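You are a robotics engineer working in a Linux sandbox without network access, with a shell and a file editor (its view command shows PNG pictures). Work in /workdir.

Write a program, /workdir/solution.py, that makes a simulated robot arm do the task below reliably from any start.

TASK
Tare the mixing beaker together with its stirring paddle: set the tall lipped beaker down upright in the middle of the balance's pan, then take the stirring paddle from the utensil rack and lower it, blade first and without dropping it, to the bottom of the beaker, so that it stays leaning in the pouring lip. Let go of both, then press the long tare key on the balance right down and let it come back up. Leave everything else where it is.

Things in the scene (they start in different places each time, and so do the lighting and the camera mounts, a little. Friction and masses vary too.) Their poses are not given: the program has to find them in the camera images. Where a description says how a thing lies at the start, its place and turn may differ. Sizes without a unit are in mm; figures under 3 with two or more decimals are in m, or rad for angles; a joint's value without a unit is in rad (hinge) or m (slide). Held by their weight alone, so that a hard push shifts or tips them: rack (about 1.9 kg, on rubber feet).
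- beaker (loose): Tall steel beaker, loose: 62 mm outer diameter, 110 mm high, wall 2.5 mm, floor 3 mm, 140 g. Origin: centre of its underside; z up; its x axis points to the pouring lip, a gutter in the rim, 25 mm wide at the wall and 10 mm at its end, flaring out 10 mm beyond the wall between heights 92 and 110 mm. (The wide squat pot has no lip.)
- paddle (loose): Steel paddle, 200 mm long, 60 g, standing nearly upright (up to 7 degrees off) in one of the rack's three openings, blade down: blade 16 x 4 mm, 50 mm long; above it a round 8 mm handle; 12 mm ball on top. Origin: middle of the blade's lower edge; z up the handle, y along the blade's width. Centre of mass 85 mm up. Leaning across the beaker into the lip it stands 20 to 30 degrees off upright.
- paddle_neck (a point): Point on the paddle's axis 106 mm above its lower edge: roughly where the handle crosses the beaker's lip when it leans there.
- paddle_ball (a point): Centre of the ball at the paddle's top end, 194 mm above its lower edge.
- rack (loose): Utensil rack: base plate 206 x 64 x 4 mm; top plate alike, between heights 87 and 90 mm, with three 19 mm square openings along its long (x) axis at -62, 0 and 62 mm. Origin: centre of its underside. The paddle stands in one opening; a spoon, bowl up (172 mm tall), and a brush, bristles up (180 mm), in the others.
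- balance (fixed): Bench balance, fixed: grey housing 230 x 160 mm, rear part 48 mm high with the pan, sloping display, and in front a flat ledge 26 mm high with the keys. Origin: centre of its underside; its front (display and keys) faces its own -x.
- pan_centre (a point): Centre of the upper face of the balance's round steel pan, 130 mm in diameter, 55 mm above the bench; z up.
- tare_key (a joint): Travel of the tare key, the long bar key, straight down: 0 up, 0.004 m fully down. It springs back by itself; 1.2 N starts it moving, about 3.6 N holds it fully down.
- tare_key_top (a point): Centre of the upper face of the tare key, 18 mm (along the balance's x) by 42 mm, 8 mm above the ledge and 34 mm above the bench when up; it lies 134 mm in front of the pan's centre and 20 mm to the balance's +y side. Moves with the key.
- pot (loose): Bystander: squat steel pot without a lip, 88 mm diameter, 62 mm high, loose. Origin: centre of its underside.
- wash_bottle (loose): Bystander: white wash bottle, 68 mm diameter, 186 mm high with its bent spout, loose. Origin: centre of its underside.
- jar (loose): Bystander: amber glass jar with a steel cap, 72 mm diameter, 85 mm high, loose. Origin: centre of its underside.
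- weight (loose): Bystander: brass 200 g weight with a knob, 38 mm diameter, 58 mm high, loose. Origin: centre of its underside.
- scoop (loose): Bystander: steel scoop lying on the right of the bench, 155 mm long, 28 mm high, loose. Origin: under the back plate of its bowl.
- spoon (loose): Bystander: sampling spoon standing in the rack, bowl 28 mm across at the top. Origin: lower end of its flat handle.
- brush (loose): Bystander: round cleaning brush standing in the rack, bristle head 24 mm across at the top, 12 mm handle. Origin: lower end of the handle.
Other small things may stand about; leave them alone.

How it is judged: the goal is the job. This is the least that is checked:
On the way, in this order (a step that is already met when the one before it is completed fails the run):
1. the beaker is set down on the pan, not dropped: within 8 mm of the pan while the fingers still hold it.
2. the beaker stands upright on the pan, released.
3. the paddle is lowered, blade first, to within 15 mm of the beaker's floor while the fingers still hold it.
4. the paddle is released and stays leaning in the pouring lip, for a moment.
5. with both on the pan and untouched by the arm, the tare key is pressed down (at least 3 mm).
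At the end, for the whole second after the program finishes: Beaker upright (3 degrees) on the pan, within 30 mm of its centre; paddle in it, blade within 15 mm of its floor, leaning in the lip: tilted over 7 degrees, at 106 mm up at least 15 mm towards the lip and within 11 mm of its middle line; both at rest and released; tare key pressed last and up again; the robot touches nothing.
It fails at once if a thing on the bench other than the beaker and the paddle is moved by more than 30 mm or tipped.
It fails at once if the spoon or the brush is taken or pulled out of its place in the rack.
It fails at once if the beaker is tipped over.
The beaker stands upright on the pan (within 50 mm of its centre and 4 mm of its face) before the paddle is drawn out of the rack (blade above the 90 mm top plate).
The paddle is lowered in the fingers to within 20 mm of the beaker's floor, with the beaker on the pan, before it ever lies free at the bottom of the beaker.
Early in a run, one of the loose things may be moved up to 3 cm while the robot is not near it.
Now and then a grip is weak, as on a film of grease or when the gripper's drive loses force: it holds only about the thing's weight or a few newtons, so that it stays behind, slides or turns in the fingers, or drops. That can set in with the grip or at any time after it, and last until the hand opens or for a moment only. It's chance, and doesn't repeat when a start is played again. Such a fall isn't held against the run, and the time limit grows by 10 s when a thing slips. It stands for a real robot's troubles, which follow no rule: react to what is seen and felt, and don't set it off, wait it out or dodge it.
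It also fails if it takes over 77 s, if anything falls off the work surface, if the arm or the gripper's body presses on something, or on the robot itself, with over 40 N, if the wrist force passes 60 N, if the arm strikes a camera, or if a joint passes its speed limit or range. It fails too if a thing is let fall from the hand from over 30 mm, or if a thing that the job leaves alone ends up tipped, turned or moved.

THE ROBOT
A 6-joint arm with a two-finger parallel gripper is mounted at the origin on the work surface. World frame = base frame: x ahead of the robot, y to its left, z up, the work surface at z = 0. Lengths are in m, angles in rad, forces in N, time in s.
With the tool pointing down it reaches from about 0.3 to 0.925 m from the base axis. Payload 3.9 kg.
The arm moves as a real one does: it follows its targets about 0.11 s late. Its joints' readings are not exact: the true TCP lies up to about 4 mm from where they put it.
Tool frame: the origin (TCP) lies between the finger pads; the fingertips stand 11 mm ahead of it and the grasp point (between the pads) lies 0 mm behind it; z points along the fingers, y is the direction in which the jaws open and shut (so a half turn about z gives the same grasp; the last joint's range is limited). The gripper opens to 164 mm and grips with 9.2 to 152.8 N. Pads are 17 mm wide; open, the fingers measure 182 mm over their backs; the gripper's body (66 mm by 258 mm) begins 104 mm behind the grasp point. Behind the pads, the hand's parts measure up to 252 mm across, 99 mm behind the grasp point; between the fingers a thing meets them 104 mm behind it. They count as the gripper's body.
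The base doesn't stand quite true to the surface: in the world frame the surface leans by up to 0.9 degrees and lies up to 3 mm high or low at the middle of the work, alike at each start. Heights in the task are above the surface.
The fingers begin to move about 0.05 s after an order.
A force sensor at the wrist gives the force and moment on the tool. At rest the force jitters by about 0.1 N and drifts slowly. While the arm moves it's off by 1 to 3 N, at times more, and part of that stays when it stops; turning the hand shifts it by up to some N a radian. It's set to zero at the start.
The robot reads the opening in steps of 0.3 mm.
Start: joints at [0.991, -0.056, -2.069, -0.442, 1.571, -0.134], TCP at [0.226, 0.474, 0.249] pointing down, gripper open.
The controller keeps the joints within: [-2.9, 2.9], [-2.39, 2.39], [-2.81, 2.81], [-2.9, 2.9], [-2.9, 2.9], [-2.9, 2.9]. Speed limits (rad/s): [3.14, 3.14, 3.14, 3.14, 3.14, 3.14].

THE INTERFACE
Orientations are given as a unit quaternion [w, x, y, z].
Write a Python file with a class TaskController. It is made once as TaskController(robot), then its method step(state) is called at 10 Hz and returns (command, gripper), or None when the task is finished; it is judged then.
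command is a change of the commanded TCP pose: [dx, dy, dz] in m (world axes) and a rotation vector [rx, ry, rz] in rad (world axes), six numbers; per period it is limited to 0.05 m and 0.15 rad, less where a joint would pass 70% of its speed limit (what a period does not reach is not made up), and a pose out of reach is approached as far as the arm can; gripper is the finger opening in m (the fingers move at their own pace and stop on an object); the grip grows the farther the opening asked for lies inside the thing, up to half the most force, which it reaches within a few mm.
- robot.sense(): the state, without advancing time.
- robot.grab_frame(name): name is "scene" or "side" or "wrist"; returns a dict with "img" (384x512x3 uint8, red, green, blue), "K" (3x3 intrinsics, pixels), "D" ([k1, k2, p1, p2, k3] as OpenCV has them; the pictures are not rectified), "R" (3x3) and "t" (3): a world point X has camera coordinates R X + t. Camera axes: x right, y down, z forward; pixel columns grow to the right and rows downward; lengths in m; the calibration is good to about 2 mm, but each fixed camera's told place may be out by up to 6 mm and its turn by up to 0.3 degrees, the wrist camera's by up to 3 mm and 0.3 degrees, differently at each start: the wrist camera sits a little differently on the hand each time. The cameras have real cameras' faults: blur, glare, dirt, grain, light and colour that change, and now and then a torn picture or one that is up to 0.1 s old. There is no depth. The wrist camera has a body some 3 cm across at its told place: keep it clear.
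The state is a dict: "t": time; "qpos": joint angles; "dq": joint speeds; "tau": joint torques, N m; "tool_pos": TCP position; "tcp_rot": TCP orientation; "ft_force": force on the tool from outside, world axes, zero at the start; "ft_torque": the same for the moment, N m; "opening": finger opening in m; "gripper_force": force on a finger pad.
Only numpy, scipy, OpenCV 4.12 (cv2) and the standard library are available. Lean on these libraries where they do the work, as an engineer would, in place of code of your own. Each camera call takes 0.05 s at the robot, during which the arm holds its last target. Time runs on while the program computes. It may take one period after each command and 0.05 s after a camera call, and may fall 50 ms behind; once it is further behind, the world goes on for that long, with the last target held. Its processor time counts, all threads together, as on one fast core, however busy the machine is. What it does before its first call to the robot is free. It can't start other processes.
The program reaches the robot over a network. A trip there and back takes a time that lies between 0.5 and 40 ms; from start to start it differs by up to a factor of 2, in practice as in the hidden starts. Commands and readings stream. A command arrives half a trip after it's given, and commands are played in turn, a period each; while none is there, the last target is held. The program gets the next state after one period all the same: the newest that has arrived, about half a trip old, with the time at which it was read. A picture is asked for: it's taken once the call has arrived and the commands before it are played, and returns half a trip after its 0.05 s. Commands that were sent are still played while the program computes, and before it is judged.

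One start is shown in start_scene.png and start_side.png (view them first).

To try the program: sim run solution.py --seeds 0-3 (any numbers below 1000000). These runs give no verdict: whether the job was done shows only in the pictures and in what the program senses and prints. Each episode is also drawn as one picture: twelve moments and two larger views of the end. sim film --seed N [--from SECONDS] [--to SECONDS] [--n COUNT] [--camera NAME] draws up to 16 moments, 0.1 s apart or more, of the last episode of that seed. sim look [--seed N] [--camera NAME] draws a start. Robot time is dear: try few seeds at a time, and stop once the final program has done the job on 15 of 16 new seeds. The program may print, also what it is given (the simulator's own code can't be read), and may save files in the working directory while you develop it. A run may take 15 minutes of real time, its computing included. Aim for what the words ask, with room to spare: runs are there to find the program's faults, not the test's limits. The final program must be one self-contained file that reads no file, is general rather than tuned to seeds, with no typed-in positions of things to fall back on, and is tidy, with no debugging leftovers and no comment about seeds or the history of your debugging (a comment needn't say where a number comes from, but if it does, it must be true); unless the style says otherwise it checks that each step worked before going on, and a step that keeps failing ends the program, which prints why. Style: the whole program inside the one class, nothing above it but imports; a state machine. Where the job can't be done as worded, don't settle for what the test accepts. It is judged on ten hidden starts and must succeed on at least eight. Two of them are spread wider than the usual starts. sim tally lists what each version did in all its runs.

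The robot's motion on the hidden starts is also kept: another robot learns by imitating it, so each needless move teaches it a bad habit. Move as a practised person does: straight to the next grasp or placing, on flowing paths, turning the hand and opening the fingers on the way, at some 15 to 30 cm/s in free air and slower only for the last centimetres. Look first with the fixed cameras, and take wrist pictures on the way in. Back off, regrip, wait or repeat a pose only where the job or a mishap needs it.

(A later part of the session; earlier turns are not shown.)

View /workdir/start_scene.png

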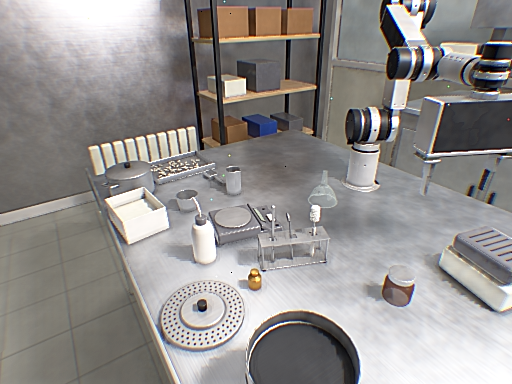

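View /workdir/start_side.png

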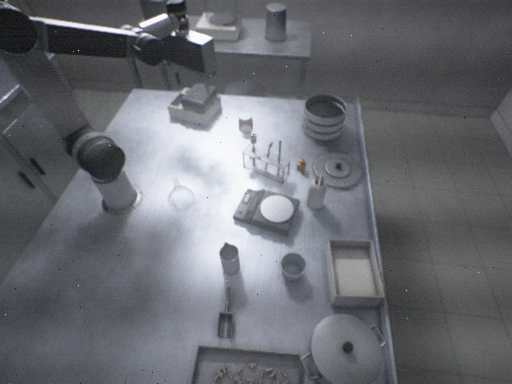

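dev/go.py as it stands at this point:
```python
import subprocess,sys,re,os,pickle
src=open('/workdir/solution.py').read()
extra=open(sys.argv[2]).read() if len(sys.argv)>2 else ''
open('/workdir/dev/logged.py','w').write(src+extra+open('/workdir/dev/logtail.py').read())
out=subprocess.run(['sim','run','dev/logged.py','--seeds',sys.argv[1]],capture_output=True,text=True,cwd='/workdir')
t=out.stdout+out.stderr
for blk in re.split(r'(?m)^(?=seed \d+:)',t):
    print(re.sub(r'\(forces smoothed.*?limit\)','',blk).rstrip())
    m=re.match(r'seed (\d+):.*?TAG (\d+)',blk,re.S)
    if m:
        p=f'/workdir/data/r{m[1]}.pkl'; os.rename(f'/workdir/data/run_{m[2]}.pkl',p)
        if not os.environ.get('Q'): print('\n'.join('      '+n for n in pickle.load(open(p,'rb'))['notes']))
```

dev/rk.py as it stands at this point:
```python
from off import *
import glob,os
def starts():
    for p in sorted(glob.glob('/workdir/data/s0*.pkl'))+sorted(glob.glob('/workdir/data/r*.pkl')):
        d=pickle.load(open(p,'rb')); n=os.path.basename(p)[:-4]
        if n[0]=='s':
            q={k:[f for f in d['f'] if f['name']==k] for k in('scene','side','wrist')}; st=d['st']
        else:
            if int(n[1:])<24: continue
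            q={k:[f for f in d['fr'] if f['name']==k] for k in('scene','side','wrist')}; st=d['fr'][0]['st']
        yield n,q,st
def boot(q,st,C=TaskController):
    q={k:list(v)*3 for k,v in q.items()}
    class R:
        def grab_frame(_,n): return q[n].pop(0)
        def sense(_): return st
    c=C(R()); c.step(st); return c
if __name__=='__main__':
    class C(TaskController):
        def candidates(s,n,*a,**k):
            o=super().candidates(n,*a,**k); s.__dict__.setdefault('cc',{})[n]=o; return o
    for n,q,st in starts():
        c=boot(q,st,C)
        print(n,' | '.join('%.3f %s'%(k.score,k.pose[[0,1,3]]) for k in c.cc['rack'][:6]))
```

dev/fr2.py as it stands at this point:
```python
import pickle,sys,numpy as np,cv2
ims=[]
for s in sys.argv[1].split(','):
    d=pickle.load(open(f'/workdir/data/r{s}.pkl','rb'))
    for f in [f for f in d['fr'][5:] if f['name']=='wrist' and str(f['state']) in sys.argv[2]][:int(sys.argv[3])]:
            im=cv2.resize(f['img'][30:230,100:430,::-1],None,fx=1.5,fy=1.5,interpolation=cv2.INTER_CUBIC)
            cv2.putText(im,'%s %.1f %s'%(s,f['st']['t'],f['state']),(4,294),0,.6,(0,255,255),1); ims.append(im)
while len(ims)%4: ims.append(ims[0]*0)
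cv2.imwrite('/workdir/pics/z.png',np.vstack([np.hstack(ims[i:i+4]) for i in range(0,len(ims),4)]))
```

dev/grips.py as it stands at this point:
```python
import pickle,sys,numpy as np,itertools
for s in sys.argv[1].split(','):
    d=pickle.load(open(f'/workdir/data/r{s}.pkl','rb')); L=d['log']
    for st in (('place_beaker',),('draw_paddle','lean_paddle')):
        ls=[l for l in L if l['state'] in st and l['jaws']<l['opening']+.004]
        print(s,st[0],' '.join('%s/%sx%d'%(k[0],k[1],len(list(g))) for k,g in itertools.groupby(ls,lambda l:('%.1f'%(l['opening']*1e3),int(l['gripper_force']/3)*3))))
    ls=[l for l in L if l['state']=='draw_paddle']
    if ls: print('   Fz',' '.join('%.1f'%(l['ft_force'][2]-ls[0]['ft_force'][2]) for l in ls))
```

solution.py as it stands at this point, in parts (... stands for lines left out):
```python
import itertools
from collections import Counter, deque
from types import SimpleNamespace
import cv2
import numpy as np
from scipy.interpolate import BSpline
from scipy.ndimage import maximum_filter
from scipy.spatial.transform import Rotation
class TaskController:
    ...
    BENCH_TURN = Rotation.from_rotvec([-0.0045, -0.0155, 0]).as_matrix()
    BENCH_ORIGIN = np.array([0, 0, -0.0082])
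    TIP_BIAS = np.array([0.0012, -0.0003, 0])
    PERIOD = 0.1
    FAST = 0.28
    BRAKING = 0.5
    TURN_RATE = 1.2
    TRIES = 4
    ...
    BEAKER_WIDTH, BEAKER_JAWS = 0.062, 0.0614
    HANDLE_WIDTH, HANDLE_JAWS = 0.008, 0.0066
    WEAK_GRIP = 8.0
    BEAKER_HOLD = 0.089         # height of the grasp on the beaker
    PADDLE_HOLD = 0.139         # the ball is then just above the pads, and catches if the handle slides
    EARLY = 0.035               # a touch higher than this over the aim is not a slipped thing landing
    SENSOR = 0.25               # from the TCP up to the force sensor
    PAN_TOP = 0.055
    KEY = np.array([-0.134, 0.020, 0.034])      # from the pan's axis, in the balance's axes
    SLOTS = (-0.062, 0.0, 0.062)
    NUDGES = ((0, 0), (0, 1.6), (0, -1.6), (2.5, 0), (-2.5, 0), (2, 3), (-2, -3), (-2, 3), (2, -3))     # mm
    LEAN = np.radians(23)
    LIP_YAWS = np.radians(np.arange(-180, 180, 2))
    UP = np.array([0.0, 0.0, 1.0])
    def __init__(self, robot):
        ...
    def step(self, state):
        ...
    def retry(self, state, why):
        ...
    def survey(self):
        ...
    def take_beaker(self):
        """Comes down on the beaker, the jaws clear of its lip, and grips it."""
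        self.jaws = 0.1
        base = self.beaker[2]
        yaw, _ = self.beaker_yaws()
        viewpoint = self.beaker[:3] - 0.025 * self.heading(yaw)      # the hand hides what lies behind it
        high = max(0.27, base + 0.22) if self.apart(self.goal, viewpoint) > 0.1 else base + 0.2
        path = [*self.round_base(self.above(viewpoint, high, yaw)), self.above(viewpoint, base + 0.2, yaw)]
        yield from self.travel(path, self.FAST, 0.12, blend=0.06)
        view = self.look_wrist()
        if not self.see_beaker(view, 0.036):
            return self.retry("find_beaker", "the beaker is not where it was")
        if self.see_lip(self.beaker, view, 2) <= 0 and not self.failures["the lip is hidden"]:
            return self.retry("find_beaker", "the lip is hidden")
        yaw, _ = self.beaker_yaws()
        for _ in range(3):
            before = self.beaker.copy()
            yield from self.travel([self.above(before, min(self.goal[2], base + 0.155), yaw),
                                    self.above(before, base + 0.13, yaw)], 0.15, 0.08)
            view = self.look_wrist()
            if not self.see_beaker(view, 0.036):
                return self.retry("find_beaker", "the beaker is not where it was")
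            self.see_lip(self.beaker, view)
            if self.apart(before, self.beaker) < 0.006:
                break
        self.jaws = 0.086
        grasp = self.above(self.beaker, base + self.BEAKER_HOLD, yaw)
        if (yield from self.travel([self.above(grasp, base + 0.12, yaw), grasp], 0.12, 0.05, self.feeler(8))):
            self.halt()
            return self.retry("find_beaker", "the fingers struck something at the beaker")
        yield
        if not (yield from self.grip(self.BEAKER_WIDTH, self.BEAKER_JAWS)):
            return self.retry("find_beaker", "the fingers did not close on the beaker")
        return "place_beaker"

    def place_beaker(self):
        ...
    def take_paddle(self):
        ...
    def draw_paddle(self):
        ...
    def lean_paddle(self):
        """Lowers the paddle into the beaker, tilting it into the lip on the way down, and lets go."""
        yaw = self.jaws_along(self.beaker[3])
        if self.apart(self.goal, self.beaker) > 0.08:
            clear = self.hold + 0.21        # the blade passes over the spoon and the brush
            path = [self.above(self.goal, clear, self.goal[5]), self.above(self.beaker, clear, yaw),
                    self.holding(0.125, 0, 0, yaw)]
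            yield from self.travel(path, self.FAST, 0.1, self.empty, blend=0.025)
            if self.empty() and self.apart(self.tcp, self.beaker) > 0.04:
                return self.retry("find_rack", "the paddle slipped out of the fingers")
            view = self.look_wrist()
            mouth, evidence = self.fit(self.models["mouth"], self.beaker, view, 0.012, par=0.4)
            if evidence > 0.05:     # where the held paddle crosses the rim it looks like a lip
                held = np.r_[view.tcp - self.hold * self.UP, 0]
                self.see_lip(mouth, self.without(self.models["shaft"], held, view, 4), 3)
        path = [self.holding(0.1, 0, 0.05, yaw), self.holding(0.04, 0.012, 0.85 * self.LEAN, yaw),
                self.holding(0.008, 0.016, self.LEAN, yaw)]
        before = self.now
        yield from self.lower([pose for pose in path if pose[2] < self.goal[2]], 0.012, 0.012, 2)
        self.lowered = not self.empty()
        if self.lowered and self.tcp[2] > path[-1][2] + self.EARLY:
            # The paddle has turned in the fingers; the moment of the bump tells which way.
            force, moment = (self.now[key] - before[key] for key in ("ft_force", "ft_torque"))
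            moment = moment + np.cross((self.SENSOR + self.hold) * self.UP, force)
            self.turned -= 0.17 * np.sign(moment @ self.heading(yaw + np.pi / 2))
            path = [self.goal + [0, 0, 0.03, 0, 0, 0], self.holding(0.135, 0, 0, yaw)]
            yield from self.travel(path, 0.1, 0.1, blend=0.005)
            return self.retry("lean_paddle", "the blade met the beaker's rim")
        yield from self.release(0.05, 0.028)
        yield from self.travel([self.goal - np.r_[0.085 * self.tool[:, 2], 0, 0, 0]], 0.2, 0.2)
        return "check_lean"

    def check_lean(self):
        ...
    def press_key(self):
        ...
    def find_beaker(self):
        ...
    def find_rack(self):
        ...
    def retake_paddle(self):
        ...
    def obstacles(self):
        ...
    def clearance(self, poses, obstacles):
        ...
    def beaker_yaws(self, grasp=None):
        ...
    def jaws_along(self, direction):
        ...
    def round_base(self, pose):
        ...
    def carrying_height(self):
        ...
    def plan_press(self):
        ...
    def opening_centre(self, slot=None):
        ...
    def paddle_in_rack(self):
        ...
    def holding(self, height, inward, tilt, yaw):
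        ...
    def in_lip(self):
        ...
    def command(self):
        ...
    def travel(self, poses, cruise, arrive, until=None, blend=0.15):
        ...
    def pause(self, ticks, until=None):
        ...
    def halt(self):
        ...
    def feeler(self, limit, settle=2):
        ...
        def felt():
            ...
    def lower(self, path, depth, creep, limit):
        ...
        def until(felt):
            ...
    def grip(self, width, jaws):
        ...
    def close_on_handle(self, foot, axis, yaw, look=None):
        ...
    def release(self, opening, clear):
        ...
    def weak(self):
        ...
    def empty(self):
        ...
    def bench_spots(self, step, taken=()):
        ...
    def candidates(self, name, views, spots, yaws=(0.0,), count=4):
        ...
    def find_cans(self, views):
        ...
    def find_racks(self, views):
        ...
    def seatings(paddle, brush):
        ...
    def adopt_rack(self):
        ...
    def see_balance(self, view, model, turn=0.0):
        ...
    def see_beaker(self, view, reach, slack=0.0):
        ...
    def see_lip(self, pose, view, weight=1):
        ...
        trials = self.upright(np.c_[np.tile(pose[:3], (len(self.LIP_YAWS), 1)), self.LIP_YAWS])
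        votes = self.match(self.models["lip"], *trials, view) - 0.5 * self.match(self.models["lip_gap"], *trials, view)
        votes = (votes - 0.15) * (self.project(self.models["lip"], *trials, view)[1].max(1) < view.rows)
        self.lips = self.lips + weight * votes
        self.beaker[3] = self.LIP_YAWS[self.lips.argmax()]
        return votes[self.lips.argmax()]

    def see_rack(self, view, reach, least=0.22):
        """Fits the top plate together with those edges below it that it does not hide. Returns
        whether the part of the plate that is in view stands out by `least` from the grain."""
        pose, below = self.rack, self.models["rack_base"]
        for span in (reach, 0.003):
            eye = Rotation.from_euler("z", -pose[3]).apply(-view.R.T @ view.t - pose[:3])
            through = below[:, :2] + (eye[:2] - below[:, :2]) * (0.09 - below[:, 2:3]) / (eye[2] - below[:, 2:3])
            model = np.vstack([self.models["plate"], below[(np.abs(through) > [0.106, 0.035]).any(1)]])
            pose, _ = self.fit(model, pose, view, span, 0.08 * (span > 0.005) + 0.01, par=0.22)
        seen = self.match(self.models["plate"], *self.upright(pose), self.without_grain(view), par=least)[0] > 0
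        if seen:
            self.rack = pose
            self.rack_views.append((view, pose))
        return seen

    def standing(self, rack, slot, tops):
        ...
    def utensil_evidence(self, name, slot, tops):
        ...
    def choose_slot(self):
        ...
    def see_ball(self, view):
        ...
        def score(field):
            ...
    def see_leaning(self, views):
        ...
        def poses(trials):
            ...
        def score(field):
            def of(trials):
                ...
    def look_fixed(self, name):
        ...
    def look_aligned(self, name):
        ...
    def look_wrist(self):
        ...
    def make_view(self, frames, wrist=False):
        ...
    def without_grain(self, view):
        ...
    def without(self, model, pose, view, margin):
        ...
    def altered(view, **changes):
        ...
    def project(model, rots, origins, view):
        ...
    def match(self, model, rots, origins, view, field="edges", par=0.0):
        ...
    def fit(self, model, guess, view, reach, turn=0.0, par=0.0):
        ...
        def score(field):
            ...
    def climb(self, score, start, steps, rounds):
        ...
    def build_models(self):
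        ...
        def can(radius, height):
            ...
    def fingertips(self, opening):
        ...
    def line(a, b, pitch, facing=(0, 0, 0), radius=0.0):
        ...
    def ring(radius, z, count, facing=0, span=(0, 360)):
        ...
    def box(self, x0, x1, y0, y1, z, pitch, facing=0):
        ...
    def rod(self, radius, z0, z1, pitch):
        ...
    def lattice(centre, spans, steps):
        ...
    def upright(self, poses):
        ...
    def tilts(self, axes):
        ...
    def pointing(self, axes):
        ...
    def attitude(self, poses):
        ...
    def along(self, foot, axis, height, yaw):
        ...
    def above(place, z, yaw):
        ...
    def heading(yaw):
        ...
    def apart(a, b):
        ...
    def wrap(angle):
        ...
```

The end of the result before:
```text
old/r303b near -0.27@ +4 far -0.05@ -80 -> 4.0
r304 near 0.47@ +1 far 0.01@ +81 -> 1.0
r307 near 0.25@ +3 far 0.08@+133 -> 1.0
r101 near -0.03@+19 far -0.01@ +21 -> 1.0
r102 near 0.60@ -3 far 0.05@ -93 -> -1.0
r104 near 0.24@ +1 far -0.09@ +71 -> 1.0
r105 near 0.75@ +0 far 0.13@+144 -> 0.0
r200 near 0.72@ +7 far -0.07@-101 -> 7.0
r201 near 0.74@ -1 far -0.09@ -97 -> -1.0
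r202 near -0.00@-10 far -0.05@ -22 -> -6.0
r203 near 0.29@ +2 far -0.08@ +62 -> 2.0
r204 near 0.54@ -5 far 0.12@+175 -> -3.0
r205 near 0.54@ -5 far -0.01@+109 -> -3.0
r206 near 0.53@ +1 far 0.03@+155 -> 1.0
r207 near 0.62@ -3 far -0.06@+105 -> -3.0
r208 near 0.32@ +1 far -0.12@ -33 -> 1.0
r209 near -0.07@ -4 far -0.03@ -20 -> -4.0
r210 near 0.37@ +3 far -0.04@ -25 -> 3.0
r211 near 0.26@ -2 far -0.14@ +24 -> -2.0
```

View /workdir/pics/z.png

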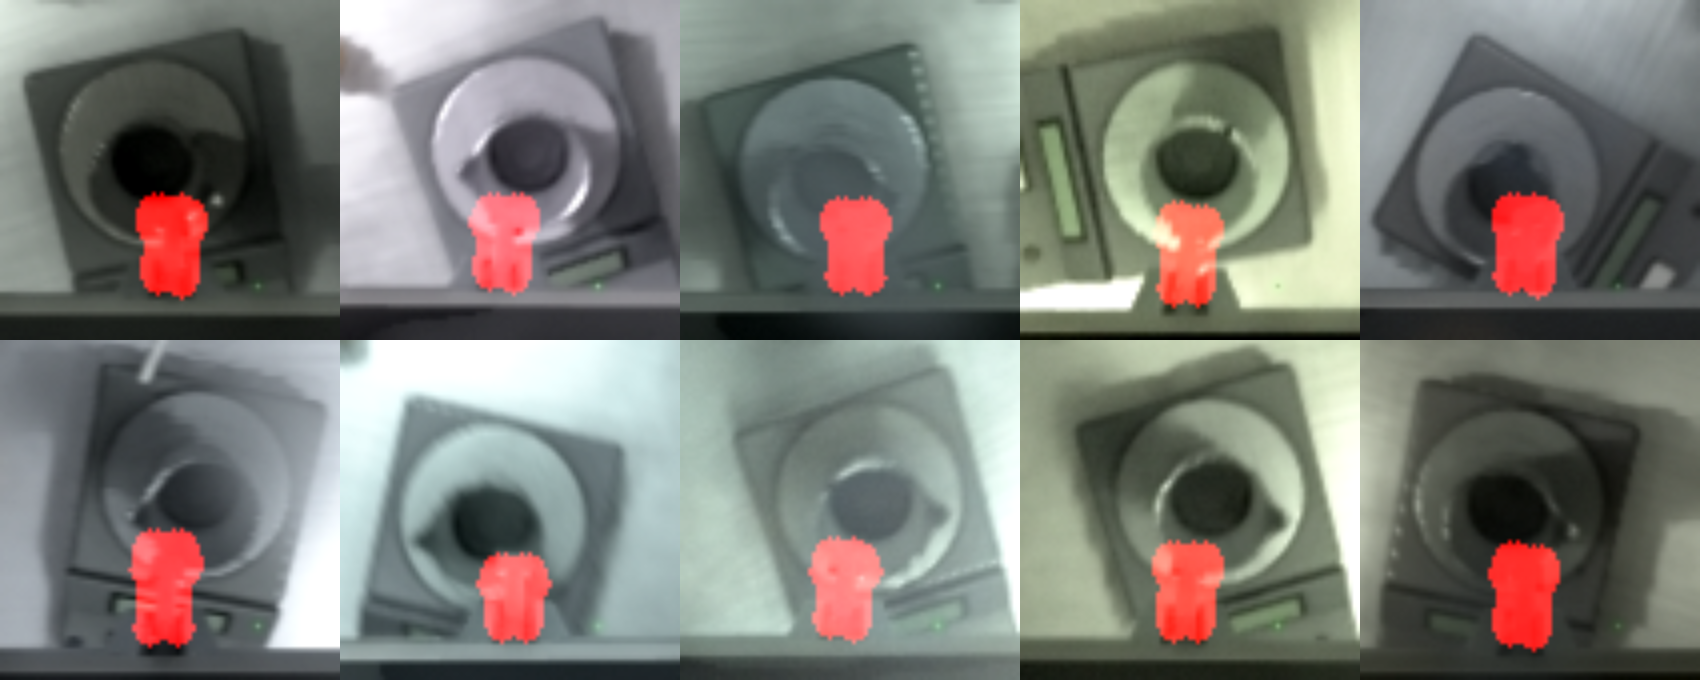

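```bash
cd /workdir && python3 dev/go.py 303-303 | grep -v rack; cat > dev/ends.py <<'E'
import sys,glob,cv2,numpy as np,os
ims=[]
for s in sys.argv[1:]:
    p=max(glob.glob(f'/workdir/pics/film_*_{s}.png'),key=os.path.getmtime); im=cv2.imread(p)[675:935,170:490].astype(float)
    im=np.clip(255*(im/np.percentile(im,98))**.8,0,255).astype(np.uint8); im=cv2.resize(im,None,fx=1.5,fy=1.5,interpolation=cv2.INTER_CUBIC)
    cv2.putText(im,os.path.basename(p),(4,380),0,.6,(0,0,255),2); ims.append(im)
while len(ims)%4: ims.append(ims[0]*0)
cv2.imwrite('/workdir/pics/z.png',np.vstack([np.hstack(ims[i:i+4]) for i in range(0,len(ims),4)]))
E
python3 dev/ends.py 300 301 302 303 304 305 306 307
```

View /workdir/pics/z.png

```text

seed 303: ran (26.15 s, 0.53 s of it while the program computed)
  peaks : {'wrist_N': 19.81, 'joint_speed': 0.36}
  printed:
    Done: beaker and paddle are on the pan and the tare key has been pressed.
    TAG 50647396
seed 303 drawn, picture: /workdir/pics/film_86_303.png
1 run
        0.0 lip -130 0.1091
        0.0 lip -124 0.1201
        0.0 survey [ 0.584  -0.058   0.     -0.1047] [ 0.418   0.138   0.     -2.1642] [ 0.369  -0.235   0.      0.2792] 0
        0.0 == take_beaker
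        2.5 beaker True [ 0.4243  0.1425  0.     -2.1642] 0.405
        2.5 lip -126 0.368
        3.2 beaker True [ 0.45    0.159   0.     -2.1991] 0.4258
        3.2 lip -126 0.3231
        3.5 beaker True [ 0.4485  0.158   0.     -2.1991] 0.41
        3.5 lip -126 -0
        4.6 == place_beaker
        5.9 balance [ 0.5873 -0.0542  0.     -0.1047] 0.156
        7.1 halt [587.7271 -53.8347 144.8234] 2.777
        7.7 beaker True [ 0.5877 -0.0538  0.055  -1.924 ] 0.2097
        7.7 == take_paddle
        9.0 slot 0 True [0. 2.] [-0.45  0.59 -0.29] [-0.39 -0.29  0.86]
        9.6 ball True 0 [-1.5   1.25] 0.5499
       11.1 == draw_paddle
       11.5 halt [ 370.761  -229.0941  147.1198] -1.401
       11.5 RETRY the grip on the paddle gave way
       12.6 slot 0 True [0. 0.] [-0.81  1.05 -0.4 ] [-0.4  -0.21  1.65]
       12.6 == take_paddle
       12.9 slot 0 True [0. 0.] [-0.98  1.07 -0.46] [-0.52 -0.25  1.99]
       13.3 ball True 0 [-0.5   0.25] 0.6438
       14.8 == draw_paddle
       16.1 == lean_paddle
       17.8 lip -98 -0.1833
       19.8 halt [583.2255 -91.7894 187.466 ] 5.687
       20.6 press [ 0.4561 -0.0204  0.045   0.     -0.     -0.1047]
       20.6 == check_lean
       21.7 balance [ 0.5895 -0.0548  0.     -0.1072] 0.3774
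       21.7 leaning 1 0.7453 foot [-19.0934  -0.6638   4.    ] neck [32.0147 -2.9902 96.8361] tilt 28.86
       21.7 press [ 0.4584 -0.0205  0.045   0.     -0.     -0.1072]
       21.7 == press_key
       24.0 halt [458.873  -20.2369  41.2709] 13.93
       24.7 == None
       24.7 mount [-0.1  1.8  0. ]
```

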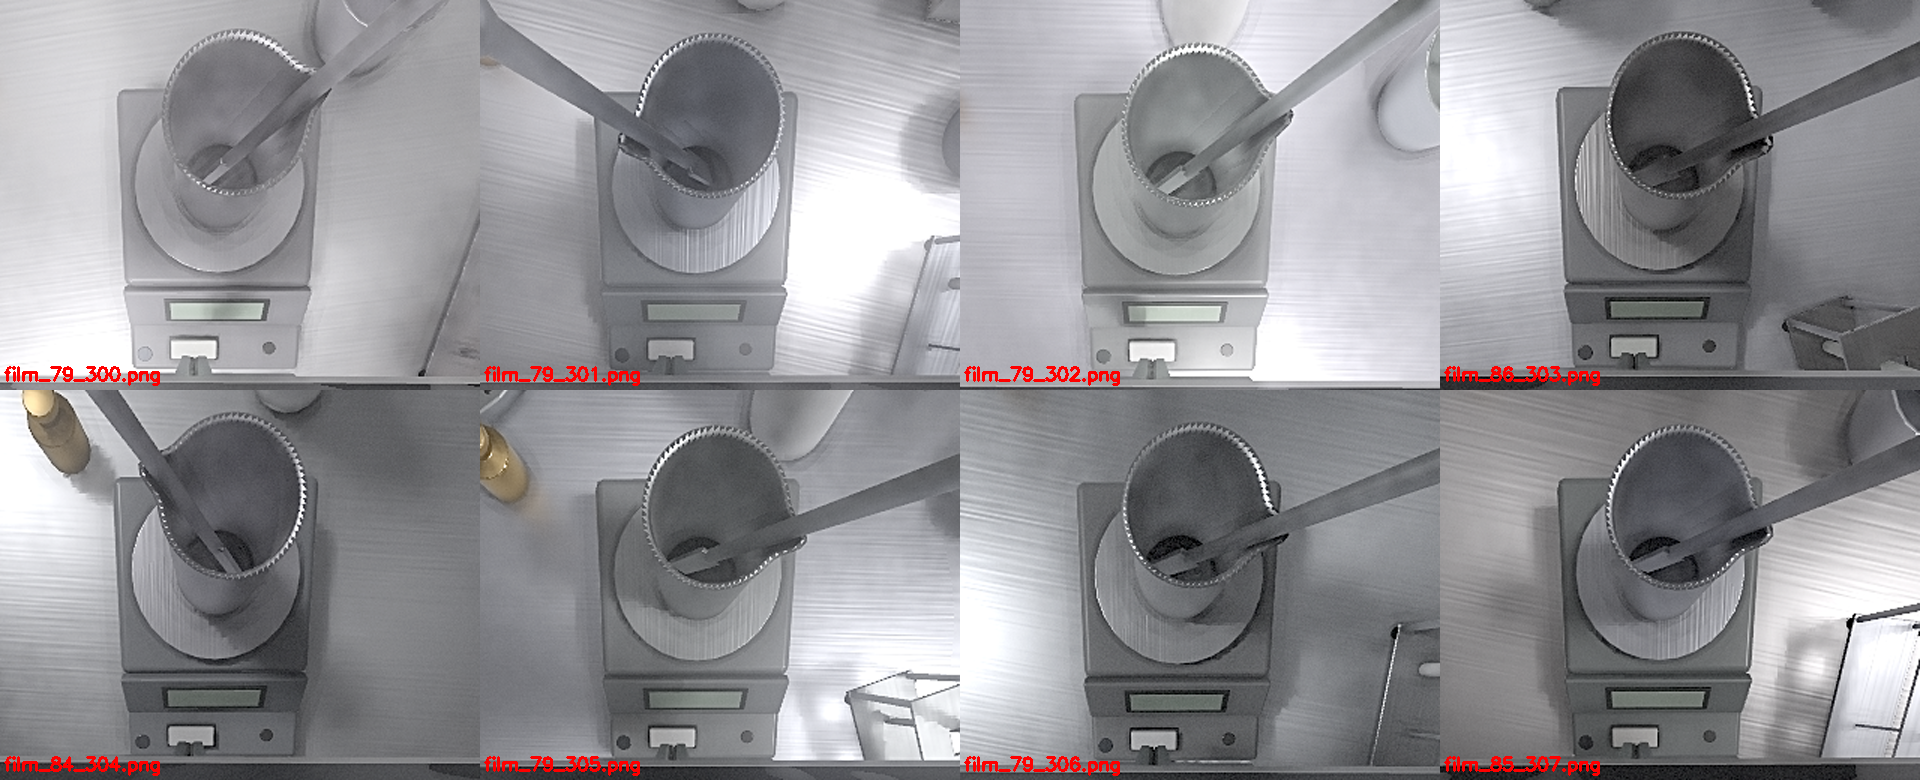

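```bash
cd /workdir && python3 - <<'E'
s=open('solution.py').read()
a=s[s.index('''            view = self.look_wrist()
            mouth, evidence'''):s.index('''        path = [self.holding(0.1, 0, 0.05''')]
print(a)
s=s.replace(a,'''            self.see_lip_again(self.look_wrist())
''')
k='''    def see_rack(self'''
s=s.replace(k,'''    def see_lip_again(self, view):
        """Corrects the lip's direction if it shows clearly past the held paddle, which itself looks like a lip."""
        mouth, evidence = self.fit(self.models["mouth"], self.beaker, view, 0.012, par=0.4)
        view = self.without(self.models["shaft"], np.r_[view.tcp - self.hold * self.UP, 0], view, 4)
        lip = self.beaker[3]
        if evidence < 0.05 or self.see_lip(mouth, view, 3) < 0.1:
            self.beaker[3] = lip

'''+k)
open('solution.py','w').write(s)
E
awk 'length>120' solution.py; md5sum solution.py; sim run solution.py --seeds 400-407 | grep -v drawn; python3 dev/ends.py 400 401 402 403 404 405 406 407
```

View /workdir/pics/z.png

```text
            view = self.look_wrist()
            mouth, evidence = self.fit(self.models["mouth"], self.beaker, view, 0.012, par=0.4)
            if evidence > 0.05:     # where the held paddle crosses the rim it looks like a lip
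                held = np.r_[view.tcp - self.hold * self.UP, 0]
                self.see_lip(mouth, self.without(self.models["shaft"], held, view, 4), 3)

c297d5001f5fb49fb112ca2d7a4aea33  solution.py
seed 400: ran (23.02 s, 0.37 s of it while the program computed)
  peaks (forces smoothed over 0.04 s; joint_speed as a share of its limit): {'wrist_N': 19.3, 'joint_speed': 0.45}
  printed:
    Done: beaker and paddle are on the pan and the tare key has been pressed.
seed 401: ran (23.68 s, 0.53 s of it while the program computed)
  peaks (forces smoothed over 0.04 s; joint_speed as a share of its limit): {'wrist_N': 19.88, 'joint_speed': 0.41}
  printed:
    Done: beaker and paddle are on the pan and the tare key has been pressed.
seed 402: ran (31.1 s, 0.29 s of it while the program computed)
  peaks (forces smoothed over 0.04 s; joint_speed as a share of its limit): {'wrist_N': 16.22, 'joint_speed': 0.52}
  printed:
    The rack is not where it was; going on with find_rack.
    No rack is to be seen; going on with find_rack.
    No rack is to be seen; going on with find_rack.
    No rack is to be seen; going on with find_rack.
    The paddle is not to be seen in the rack; going on with find_rack.
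    Done: beaker and paddle are on the pan and the tare key has been pressed.
seed 403: ran (24.52 s, 0.39 s of it while the program computed)
  peaks (forces smoothed over 0.04 s; joint_speed as a share of its limit): {'wrist_N': 19.35, 'joint_speed': 0.41}
  printed:
    Done: beaker and paddle are on the pan and the tare key has been pressed.
seed 404: ran (27.06 s, 0.35 s of it while the program computed)
  peaks (forces smoothed over 0.04 s; joint_speed as a share of its limit): {'wrist_N': 19.21, 'joint_speed': 0.47}
  printed:
    The beaker slipped out of the fingers; going on with find_beaker.
    Done: beaker and paddle are on the pan and the tare key has been pressed.
seed 405: ran (26.07 s, 0.42 s of it while the program computed)
  peaks (forces smoothed over 0.04 s; joint_speed as a share of its limit): {'wrist_N': 20.85, 'joint_speed': 0.51}
  printed:
    The lip is hidden; going on with find_beaker.
    Done: beaker and paddle are on the pan and the tare key has been pressed.
seed 406: ran (24.97 s, 0.52 s of it while the program computed)
  peaks (forces smoothed over 0.04 s; joint_speed as a share of its limit): {'wrist_N': 17.06, 'joint_speed': 0.41}
  printed:
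    Done: beaker and paddle are on the pan and the tare key has been pressed.
seed 407: ran (23.55 s, 0.35 s of it while the program computed)
  peaks (forces smoothed over 0.04 s; joint_speed as a share of its limit): {'wrist_N': 18.59, 'joint_speed': 0.28}
  printed:
    Done: beaker and paddle are on the pan and the tare key has been pressed.
8 run
```

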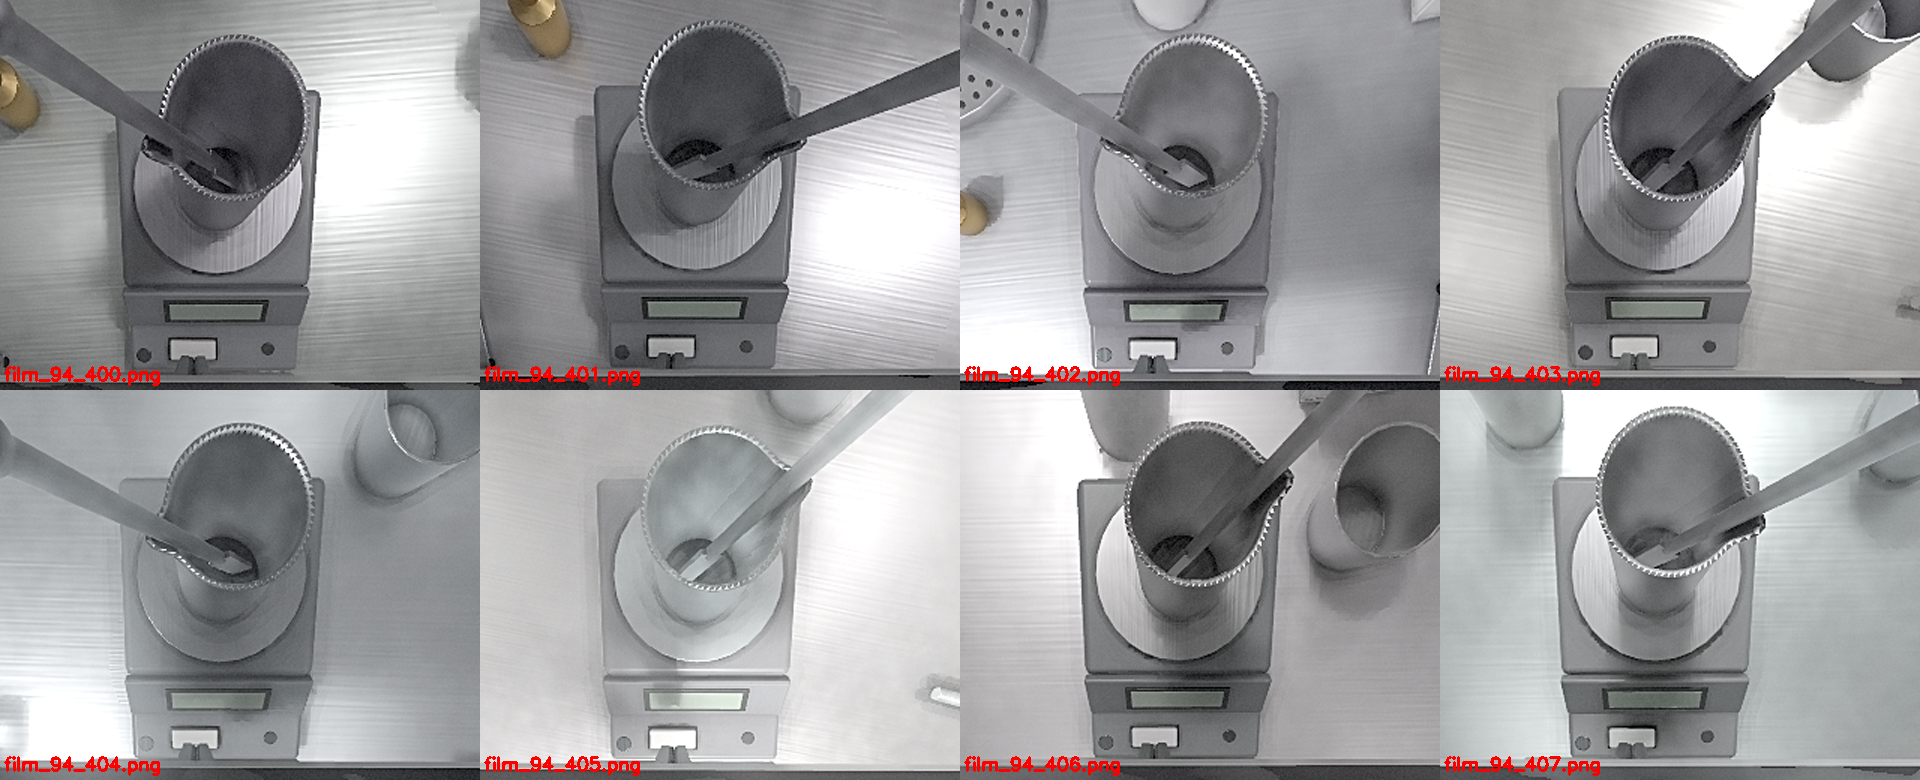

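```bash
cd /workdir && python3 dev/go.py 402-402; python3 dev/go.py 405-405 | head -24; python3 - <<'E'
import pickle,cv2,numpy as np
ims=[]
for s,sts,n in ((402,('take_paddle','find_rack'),6),(405,('take_beaker','find_beaker'),2)):
    d=pickle.load(open(f'/workdir/data/r{s}.pkl','rb'))
    F=[d['fr'][0],d['fr'][2]]+[f for f in d['fr'][5:] if f['name']=='wrist' and f['state'] in sts][:n]
    for f in F:
        im=f['img'][:,:,::-1].copy()
        if f['name']=='wrist': im=cv2.resize(im[33:225,128:384],None,fx=2,fy=2,interpolation=cv2.INTER_CUBIC)
        cv2.putText(im,'%d %.1f %s'%(s,f['st']['t'],f['state']),(4,20),0,.6,(0,255,255),1); ims.append(im)
while len(ims)%4: ims.append(ims[0]*0)
cv2.imwrite('/workdir/pics/z.png',np.vstack([np.hstack(ims[i:i+4]) for i in range(0,len(ims),4)]))
E
```

View /workdir/pics/z.png

```text

seed 402: ran (30.53 s, 0.43 s of it while the program computed)
  peaks : {'wrist_N': 16.24, 'joint_speed': 0.49}
  printed:
    The rack is not where it was; going on with find_rack.
    No rack is to be seen; going on with find_rack.
    No rack is to be seen; going on with find_rack.
    No rack is to be seen; going on with find_rack.
    The paddle is not to be seen in the rack; going on with find_rack.
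    Done: beaker and paddle are on the pan and the tare key has been pressed.
    TAG 50295338
seed 402 drawn, picture: /workdir/pics/film_95_402.png
1 run
        0.0 lip 100 0.242
        0.0 lip 100 0.2471
        0.0 survey [ 0.712   0.066   0.     -0.1047] [0.578  0.272  0.     1.7453] [ 0.853  -0.022   0.      1.1866] 0
        0.0 == take_beaker
        2.4 beaker True [0.592  0.2597 0.     1.7453] 0.408
        2.4 lip 98 0.133
        3.0 beaker True [0.5918 0.2602 0.     1.7104] 0.3073
        3.0 lip 98 0.2162
        4.1 == place_beaker
        5.3 balance [ 0.7167  0.0678  0.     -0.1047] 0.2104
        6.2 halt [717.3274  68.1609 146.7408] 4.238
        6.8 beaker True [0.7173 0.0682 0.055  1.6686] 0.2326
        6.8 == take_paddle
        7.7 rack False [ 0.853  -0.022   0.      1.1866] 0.05159 hole [853. -22.]
        7.7 RETRY the rack is not where it was
        7.7 == find_rack
        8.2 rack False [ 0.853  -0.022   0.      1.1866] 0.006616 hole [853. -22.]
        8.2 rack False [ 0.853  -0.022   0.      1.1866] 0.03196 hole [853. -22.]
        8.2 slot 0 False [16. 14.] [-0.92 -0.38 -0.45] [-0.81 -0.67 -0.69]
        8.2 survey [ 0.7167  0.0678  0.     -0.1047] [0.7173 0.0682 0.055  1.6686] [ 0.491   0.357   0.     -1.1516] 0
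        8.2 RETRY no rack is to be seen
       10.8 rack False [ 0.491   0.357   0.     -1.1516] 0.0379 hole [491. 357.]
       10.8 rack False [ 0.491   0.357   0.     -1.1516] 0.03395 hole [491. 357.]
       10.8 slot 0 False [-4.  2.] [-0.75 -0.34 -0.39] [-0.76 -0.45 -0.26]
       10.8 survey [ 0.7167  0.0678  0.     -0.1047] [0.7173 0.0682 0.055  1.6686] [0.844  0.143  0.     1.2916] 0
       10.8 RETRY no rack is to be seen
       13.2 rack False [0.844  0.143  0.     1.2916] 0.06807 hole [844. 143.]
       13.2 rack False [0.844  0.143  0.     1.2916] 0.02859 hole [844. 143.]
       13.2 slot -0.062 False [0. 0.] [-0.61 -0.51 -0.69] [-0.46 -0.33 -0.76]
       13.2 survey [ 0.7167  0.0678  0.     -0.1047] [0.7173 0.0682 0.055  1.6686] [ 0.617 -0.215  0.    -0.105] -0.062
       13.2 RETRY no rack is to be seen
       15.1 rack False [ 0.617 -0.215  0.    -0.105] -0.0285 hole [ 555.3415 -208.502 ]
       15.1 rack True [ 0.5785 -0.2167  0.     -0.1125] 0.2642 hole [ 516.8919 -209.7897]
       15.1 slot 0 False [12.  2.] [-0.59 -0.83 -1.13] [-0.45 -0.9  -1.24]
       15.1 == take_paddle
       15.4 rack True [ 0.5788 -0.2167  0.     -0.0925] 0.3048 hole [ 578.75 -216.75]
       15.4 slot 0 False [12.  2.] [-0.49 -0.78 -1.37] [-0.42 -1.05 -1.32]
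       16.0 rack True [ 0.5733 -0.2162  0.     -0.0975] 0.2528 hole [ 573.25 -216.25]
       16.0 ball False 0 [12.  2.] -0.1103
       16.0 RETRY the paddle is not to be seen in the rack
       16.0 == find_rack
       16.9 rack True [ 0.5773 -0.217   0.     -0.09  ] 0.2379 hole [ 577.25 -217.  ]
       16.9 slot -0.062 True [0. 0.] [ 0.31 -0.43 -1.51] [-0.64 -0.71 -1.44]
       16.9 == take_paddle
       17.2 rack True [ 0.578 -0.217  0.    -0.095] 0.2429 hole [ 516.2796 -211.1189]
       17.2 slot -0.062 True [0. 0.] [ 0.62 -0.63 -1.82] [-0.66 -0.84 -1.75]
       17.7 rack True [ 0.5778 -0.2167  0.     -0.095 ] 0.2457 hole [ 516.0296 -210.8689]
       17.7 ball True -0.062 [ 0.5  -0.75] 0.7336
       18.7 rack True [ 0.5803 -0.2167  0.     -0.0875] 0.2295 hole [ 518.4872 -211.3319]
       19.2 == draw_paddle
       20.5 == lean_paddle
       22.3 lip 98 0.7447
       24.3 halt [712.804  106.715  188.9052] 5.03
       25.1 press [ 0.5856  0.1016  0.045   0.     -0.     -0.1047]
       25.1 == check_lean
       26.1 balance [ 0.717   0.0683  0.     -0.0872] 0.367
       26.1 leaning 1 0.4223 foot [-16.8346   2.3659   4.    ] neck [28.9924  0.2331 99.5581] tilt 25.65
       26.1 press [ 0.5853  0.0998  0.045   0.     -0.     -0.0872]
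       26.1 == press_key
       28.4 halt [585.6594 100.2081  41.2449] 10.22
       29.1 == None
       29.1 mount [-2.8  0.6  0. ]

seed 405: ran (26.35 s, 0.44 s of it while the program computed)
  peaks : {'wrist_N': 20.8, 'joint_speed': 0.4}
  printed:
    The lip is hidden; going on with find_beaker.
    Done: beaker and paddle are on the pan and the tare key has been pressed.
    TAG 51959768
seed 405 drawn, picture: /workdir/pics/film_96_405.png
1 run
        0.0 lip -116 0.1566
        0.0 lip 22 0.4105
        0.0 survey [ 0.562  -0.116   0.      0.1744] [ 0.436 -0.408  0.     0.384] [ 0.578   0.379   0.     -0.0871] -0.062
        0.0 == take_beaker
        4.3 beaker True [ 0.4498 -0.3962  0.      0.384 ] 0.4533
        4.3 lip 20 -0.02684
        4.3 RETRY the lip is hidden
        4.3 == find_beaker
        4.9 lip 6 -0.2027
        4.9 == take_beaker
        5.2 beaker True [ 0.4488 -0.396   0.      0.1047] 0.4624
        5.2 lip -54 -0.2314
        6.3 beaker True [ 0.4493 -0.395   0.     -0.9425] 0.3109
        6.3 lip 22 0.2225
        7.3 == place_beaker
```

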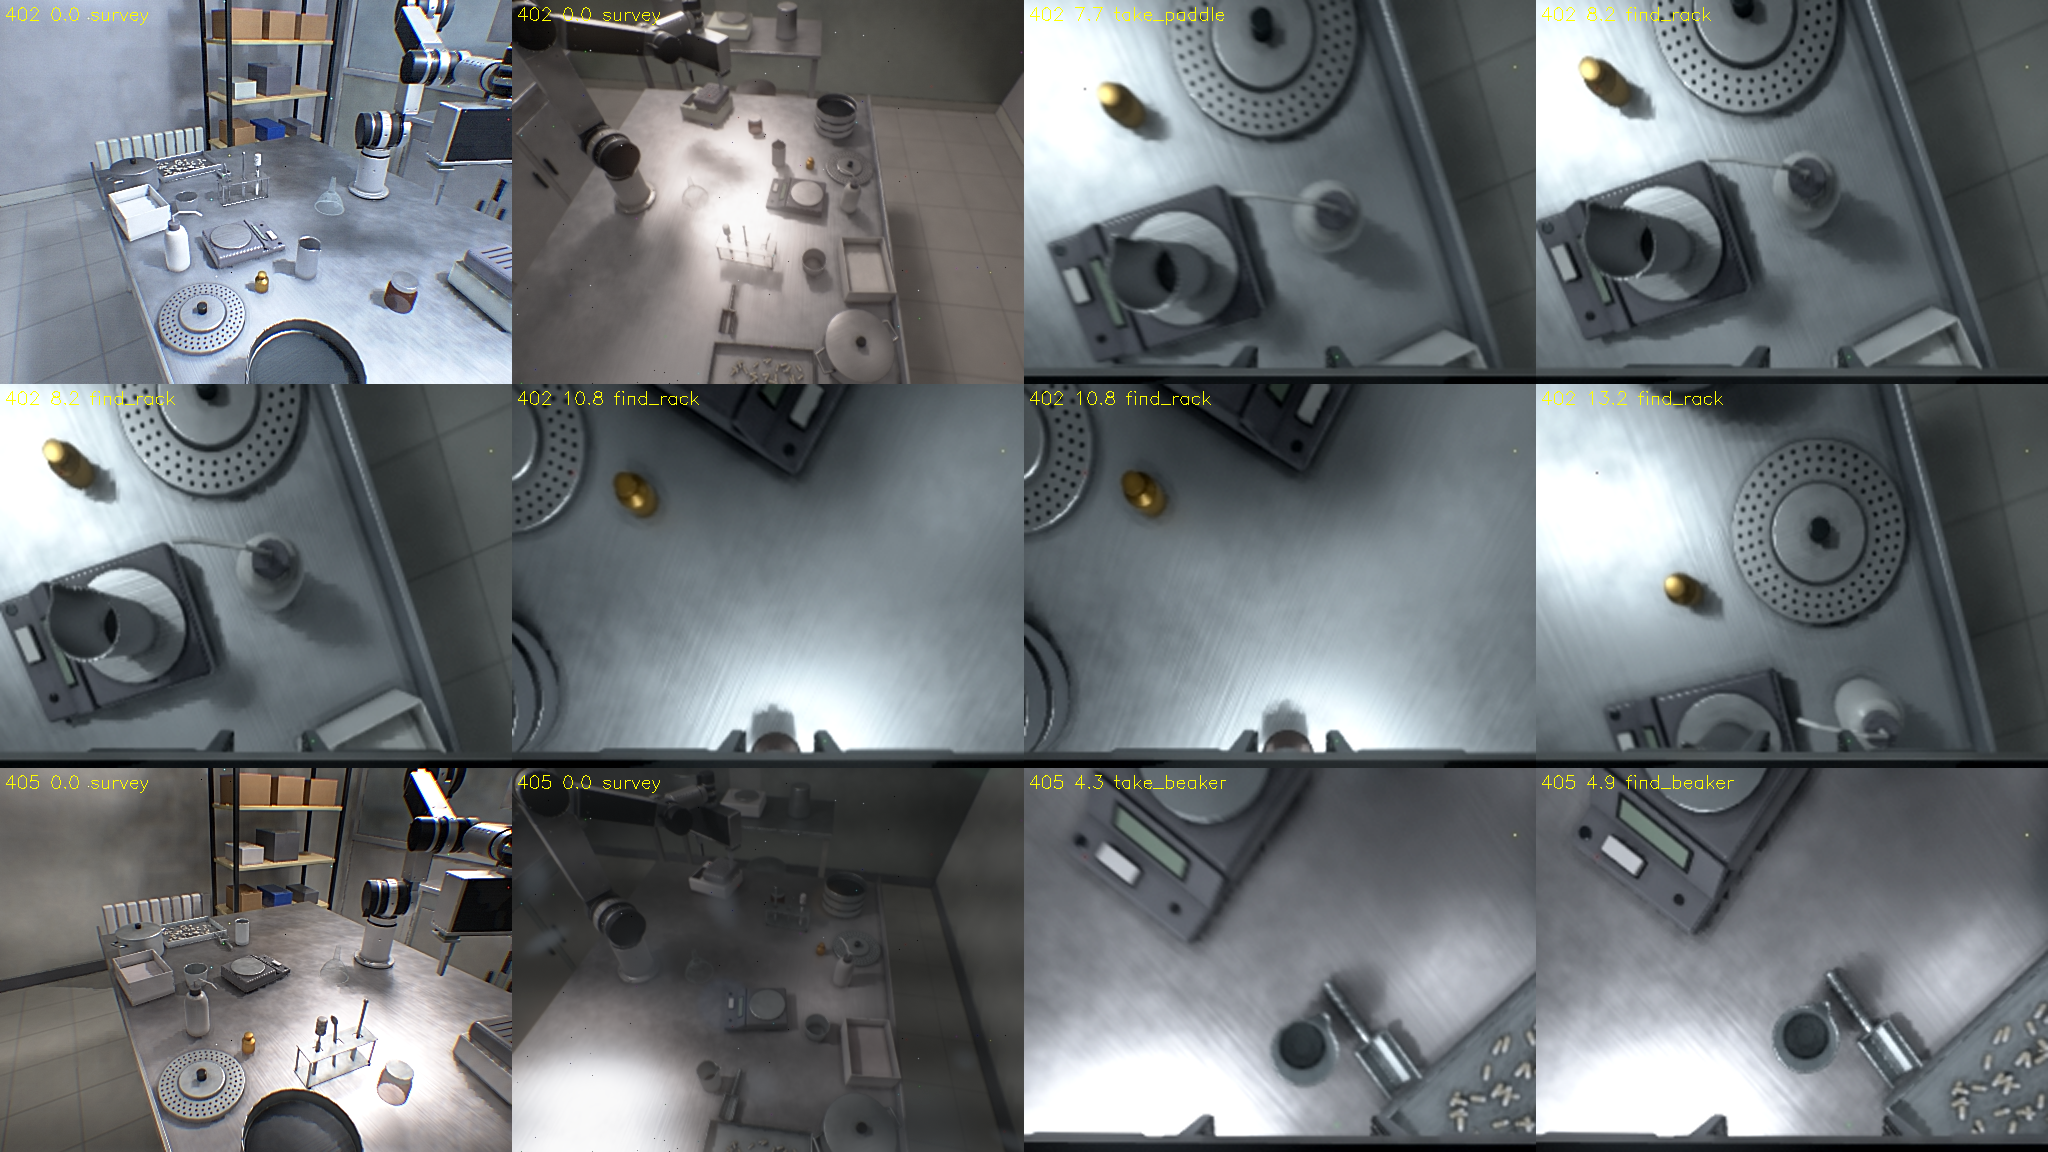

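```bash
cd /workdir/dev && cat > z1.py <<'E'
from rk import *
def draw(c,v,img,name,pose,r,z,dots=True):
    u,w,_,_,wt=c.project(c.models[name],*c.upright(pose),v); x0,y0=int(u.mean())-r,max(int(w.mean())-r,0)
    im=img[y0:y0+2*r,x0:x0+2*r,::-1].astype(float); im=np.clip(255*(im-im.min())/(np.percentile(im,99)-im.min()),0,255).astype(np.uint8); im=cv2.resize(im,None,fx=z,fy=z,interpolation=cv2.INTER_CUBIC)
    if dots:
        for a,b,k in zip(u[0],w[0],wt[0]):
            if k>0: cv2.circle(im,(int((a-x0+.5)*z),int((b-y0+.5)*z)),2,(0,0,255),-1)
    return im
if __name__=='__main__':
    n,q,st=[x for x in starts() if x[0]=='r402'][0]
    c=boot(q,st); print(np.array(c.racks)); ims=[]; true=np.array([.578,-.217,0,-.095])
    for v,nm in zip(c.fixed_views,('scene','side')):
        pv=c.without_grain(v); p,e=c.fit(c.models['rack'],true,pv,.045,.08); print(p*1e3,e)
        ims.append(draw(c,v,cv2.undistort(q[nm][0]['img'],q[nm][0]['K'],q[nm][0]['D']),'rack',p,50,5))
    _,V,d=views('/workdir/data/r402.pkl'); V=[v for v in V if 15<v.f['st']['t']<19]
    for v in (V[1],V[-2]): ims.append(draw(c,v,cv2.undistort(v.f['img'],v.f['K'],v.f['D']),'plate',true,50,5))
    _,V,d=views('/workdir/data/r405.pkl'); V=[v for v in V if 4<v.f['st']['t']<7]
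    for v in V[:4]:
        p,e=c.fit(c.models['mouth'],np.array([.449,-.396,0,.38]),v,.006); c.beaker=p.copy()
        T=c.upright(np.c_[np.tile(p[:3],(180,1)),c.LIP_YAWS]); print(c.match(c.models['lip'],*T,v)[92:110:2],c.match(c.models['lip_gap'],*T,v)[92:110:2])
        ims.append(draw(c,v,cv2.undistort(v.f['img'],v.f['K'],v.f['D']),'lip',p,25,10))
    cv2.imwrite('/workdir/pics/z.png',np.vstack([np.hstack(ims[:4]),np.hstack(ims[4:])]))
E
python3 z1.py
```

View /workdir/pics/z.png

```text
[[ 0.85 -0.02  0.    1.19]
 [ 0.49  0.36  0.   -1.15]
 [ 0.84  0.14  0.    1.29]
 [ 0.62 -0.21  0.   -0.11]
 [ 0.4  -0.33  0.    1.1 ]
 [ 0.55  0.38  0.   -1.29]]
[ 535.75 -217.75    0.    -15.  ] 0.13840497
[ 614. -210.    0.  -70.] 0.20413288
[-0.05 -0.06 -0.04  0.18  0.37  0.41  0.44  0.38  0.25] [0.2  0.21 0.24 0.29 0.45 0.67 0.8  0.85 0.86]
[ 0.15  0.12 -0.05  0.    0.18  0.21  0.24  0.22  0.12] [0.48 0.46 0.4  0.49 0.59 0.71 0.82 0.83 0.84]
[-0.04 -0.16 -0.15  0.07  0.23  0.29  0.34  0.23  0.1 ] [0.71 0.66 0.64 0.66 0.65 0.68 0.75 0.79 0.81]
[-0.12 -0.14 -0.06  0.35  0.65  0.53  0.29  0.1  -0.06] [0.8  0.74 0.66 0.58 0.5  0.42 0.4  0.41 0.45]
```

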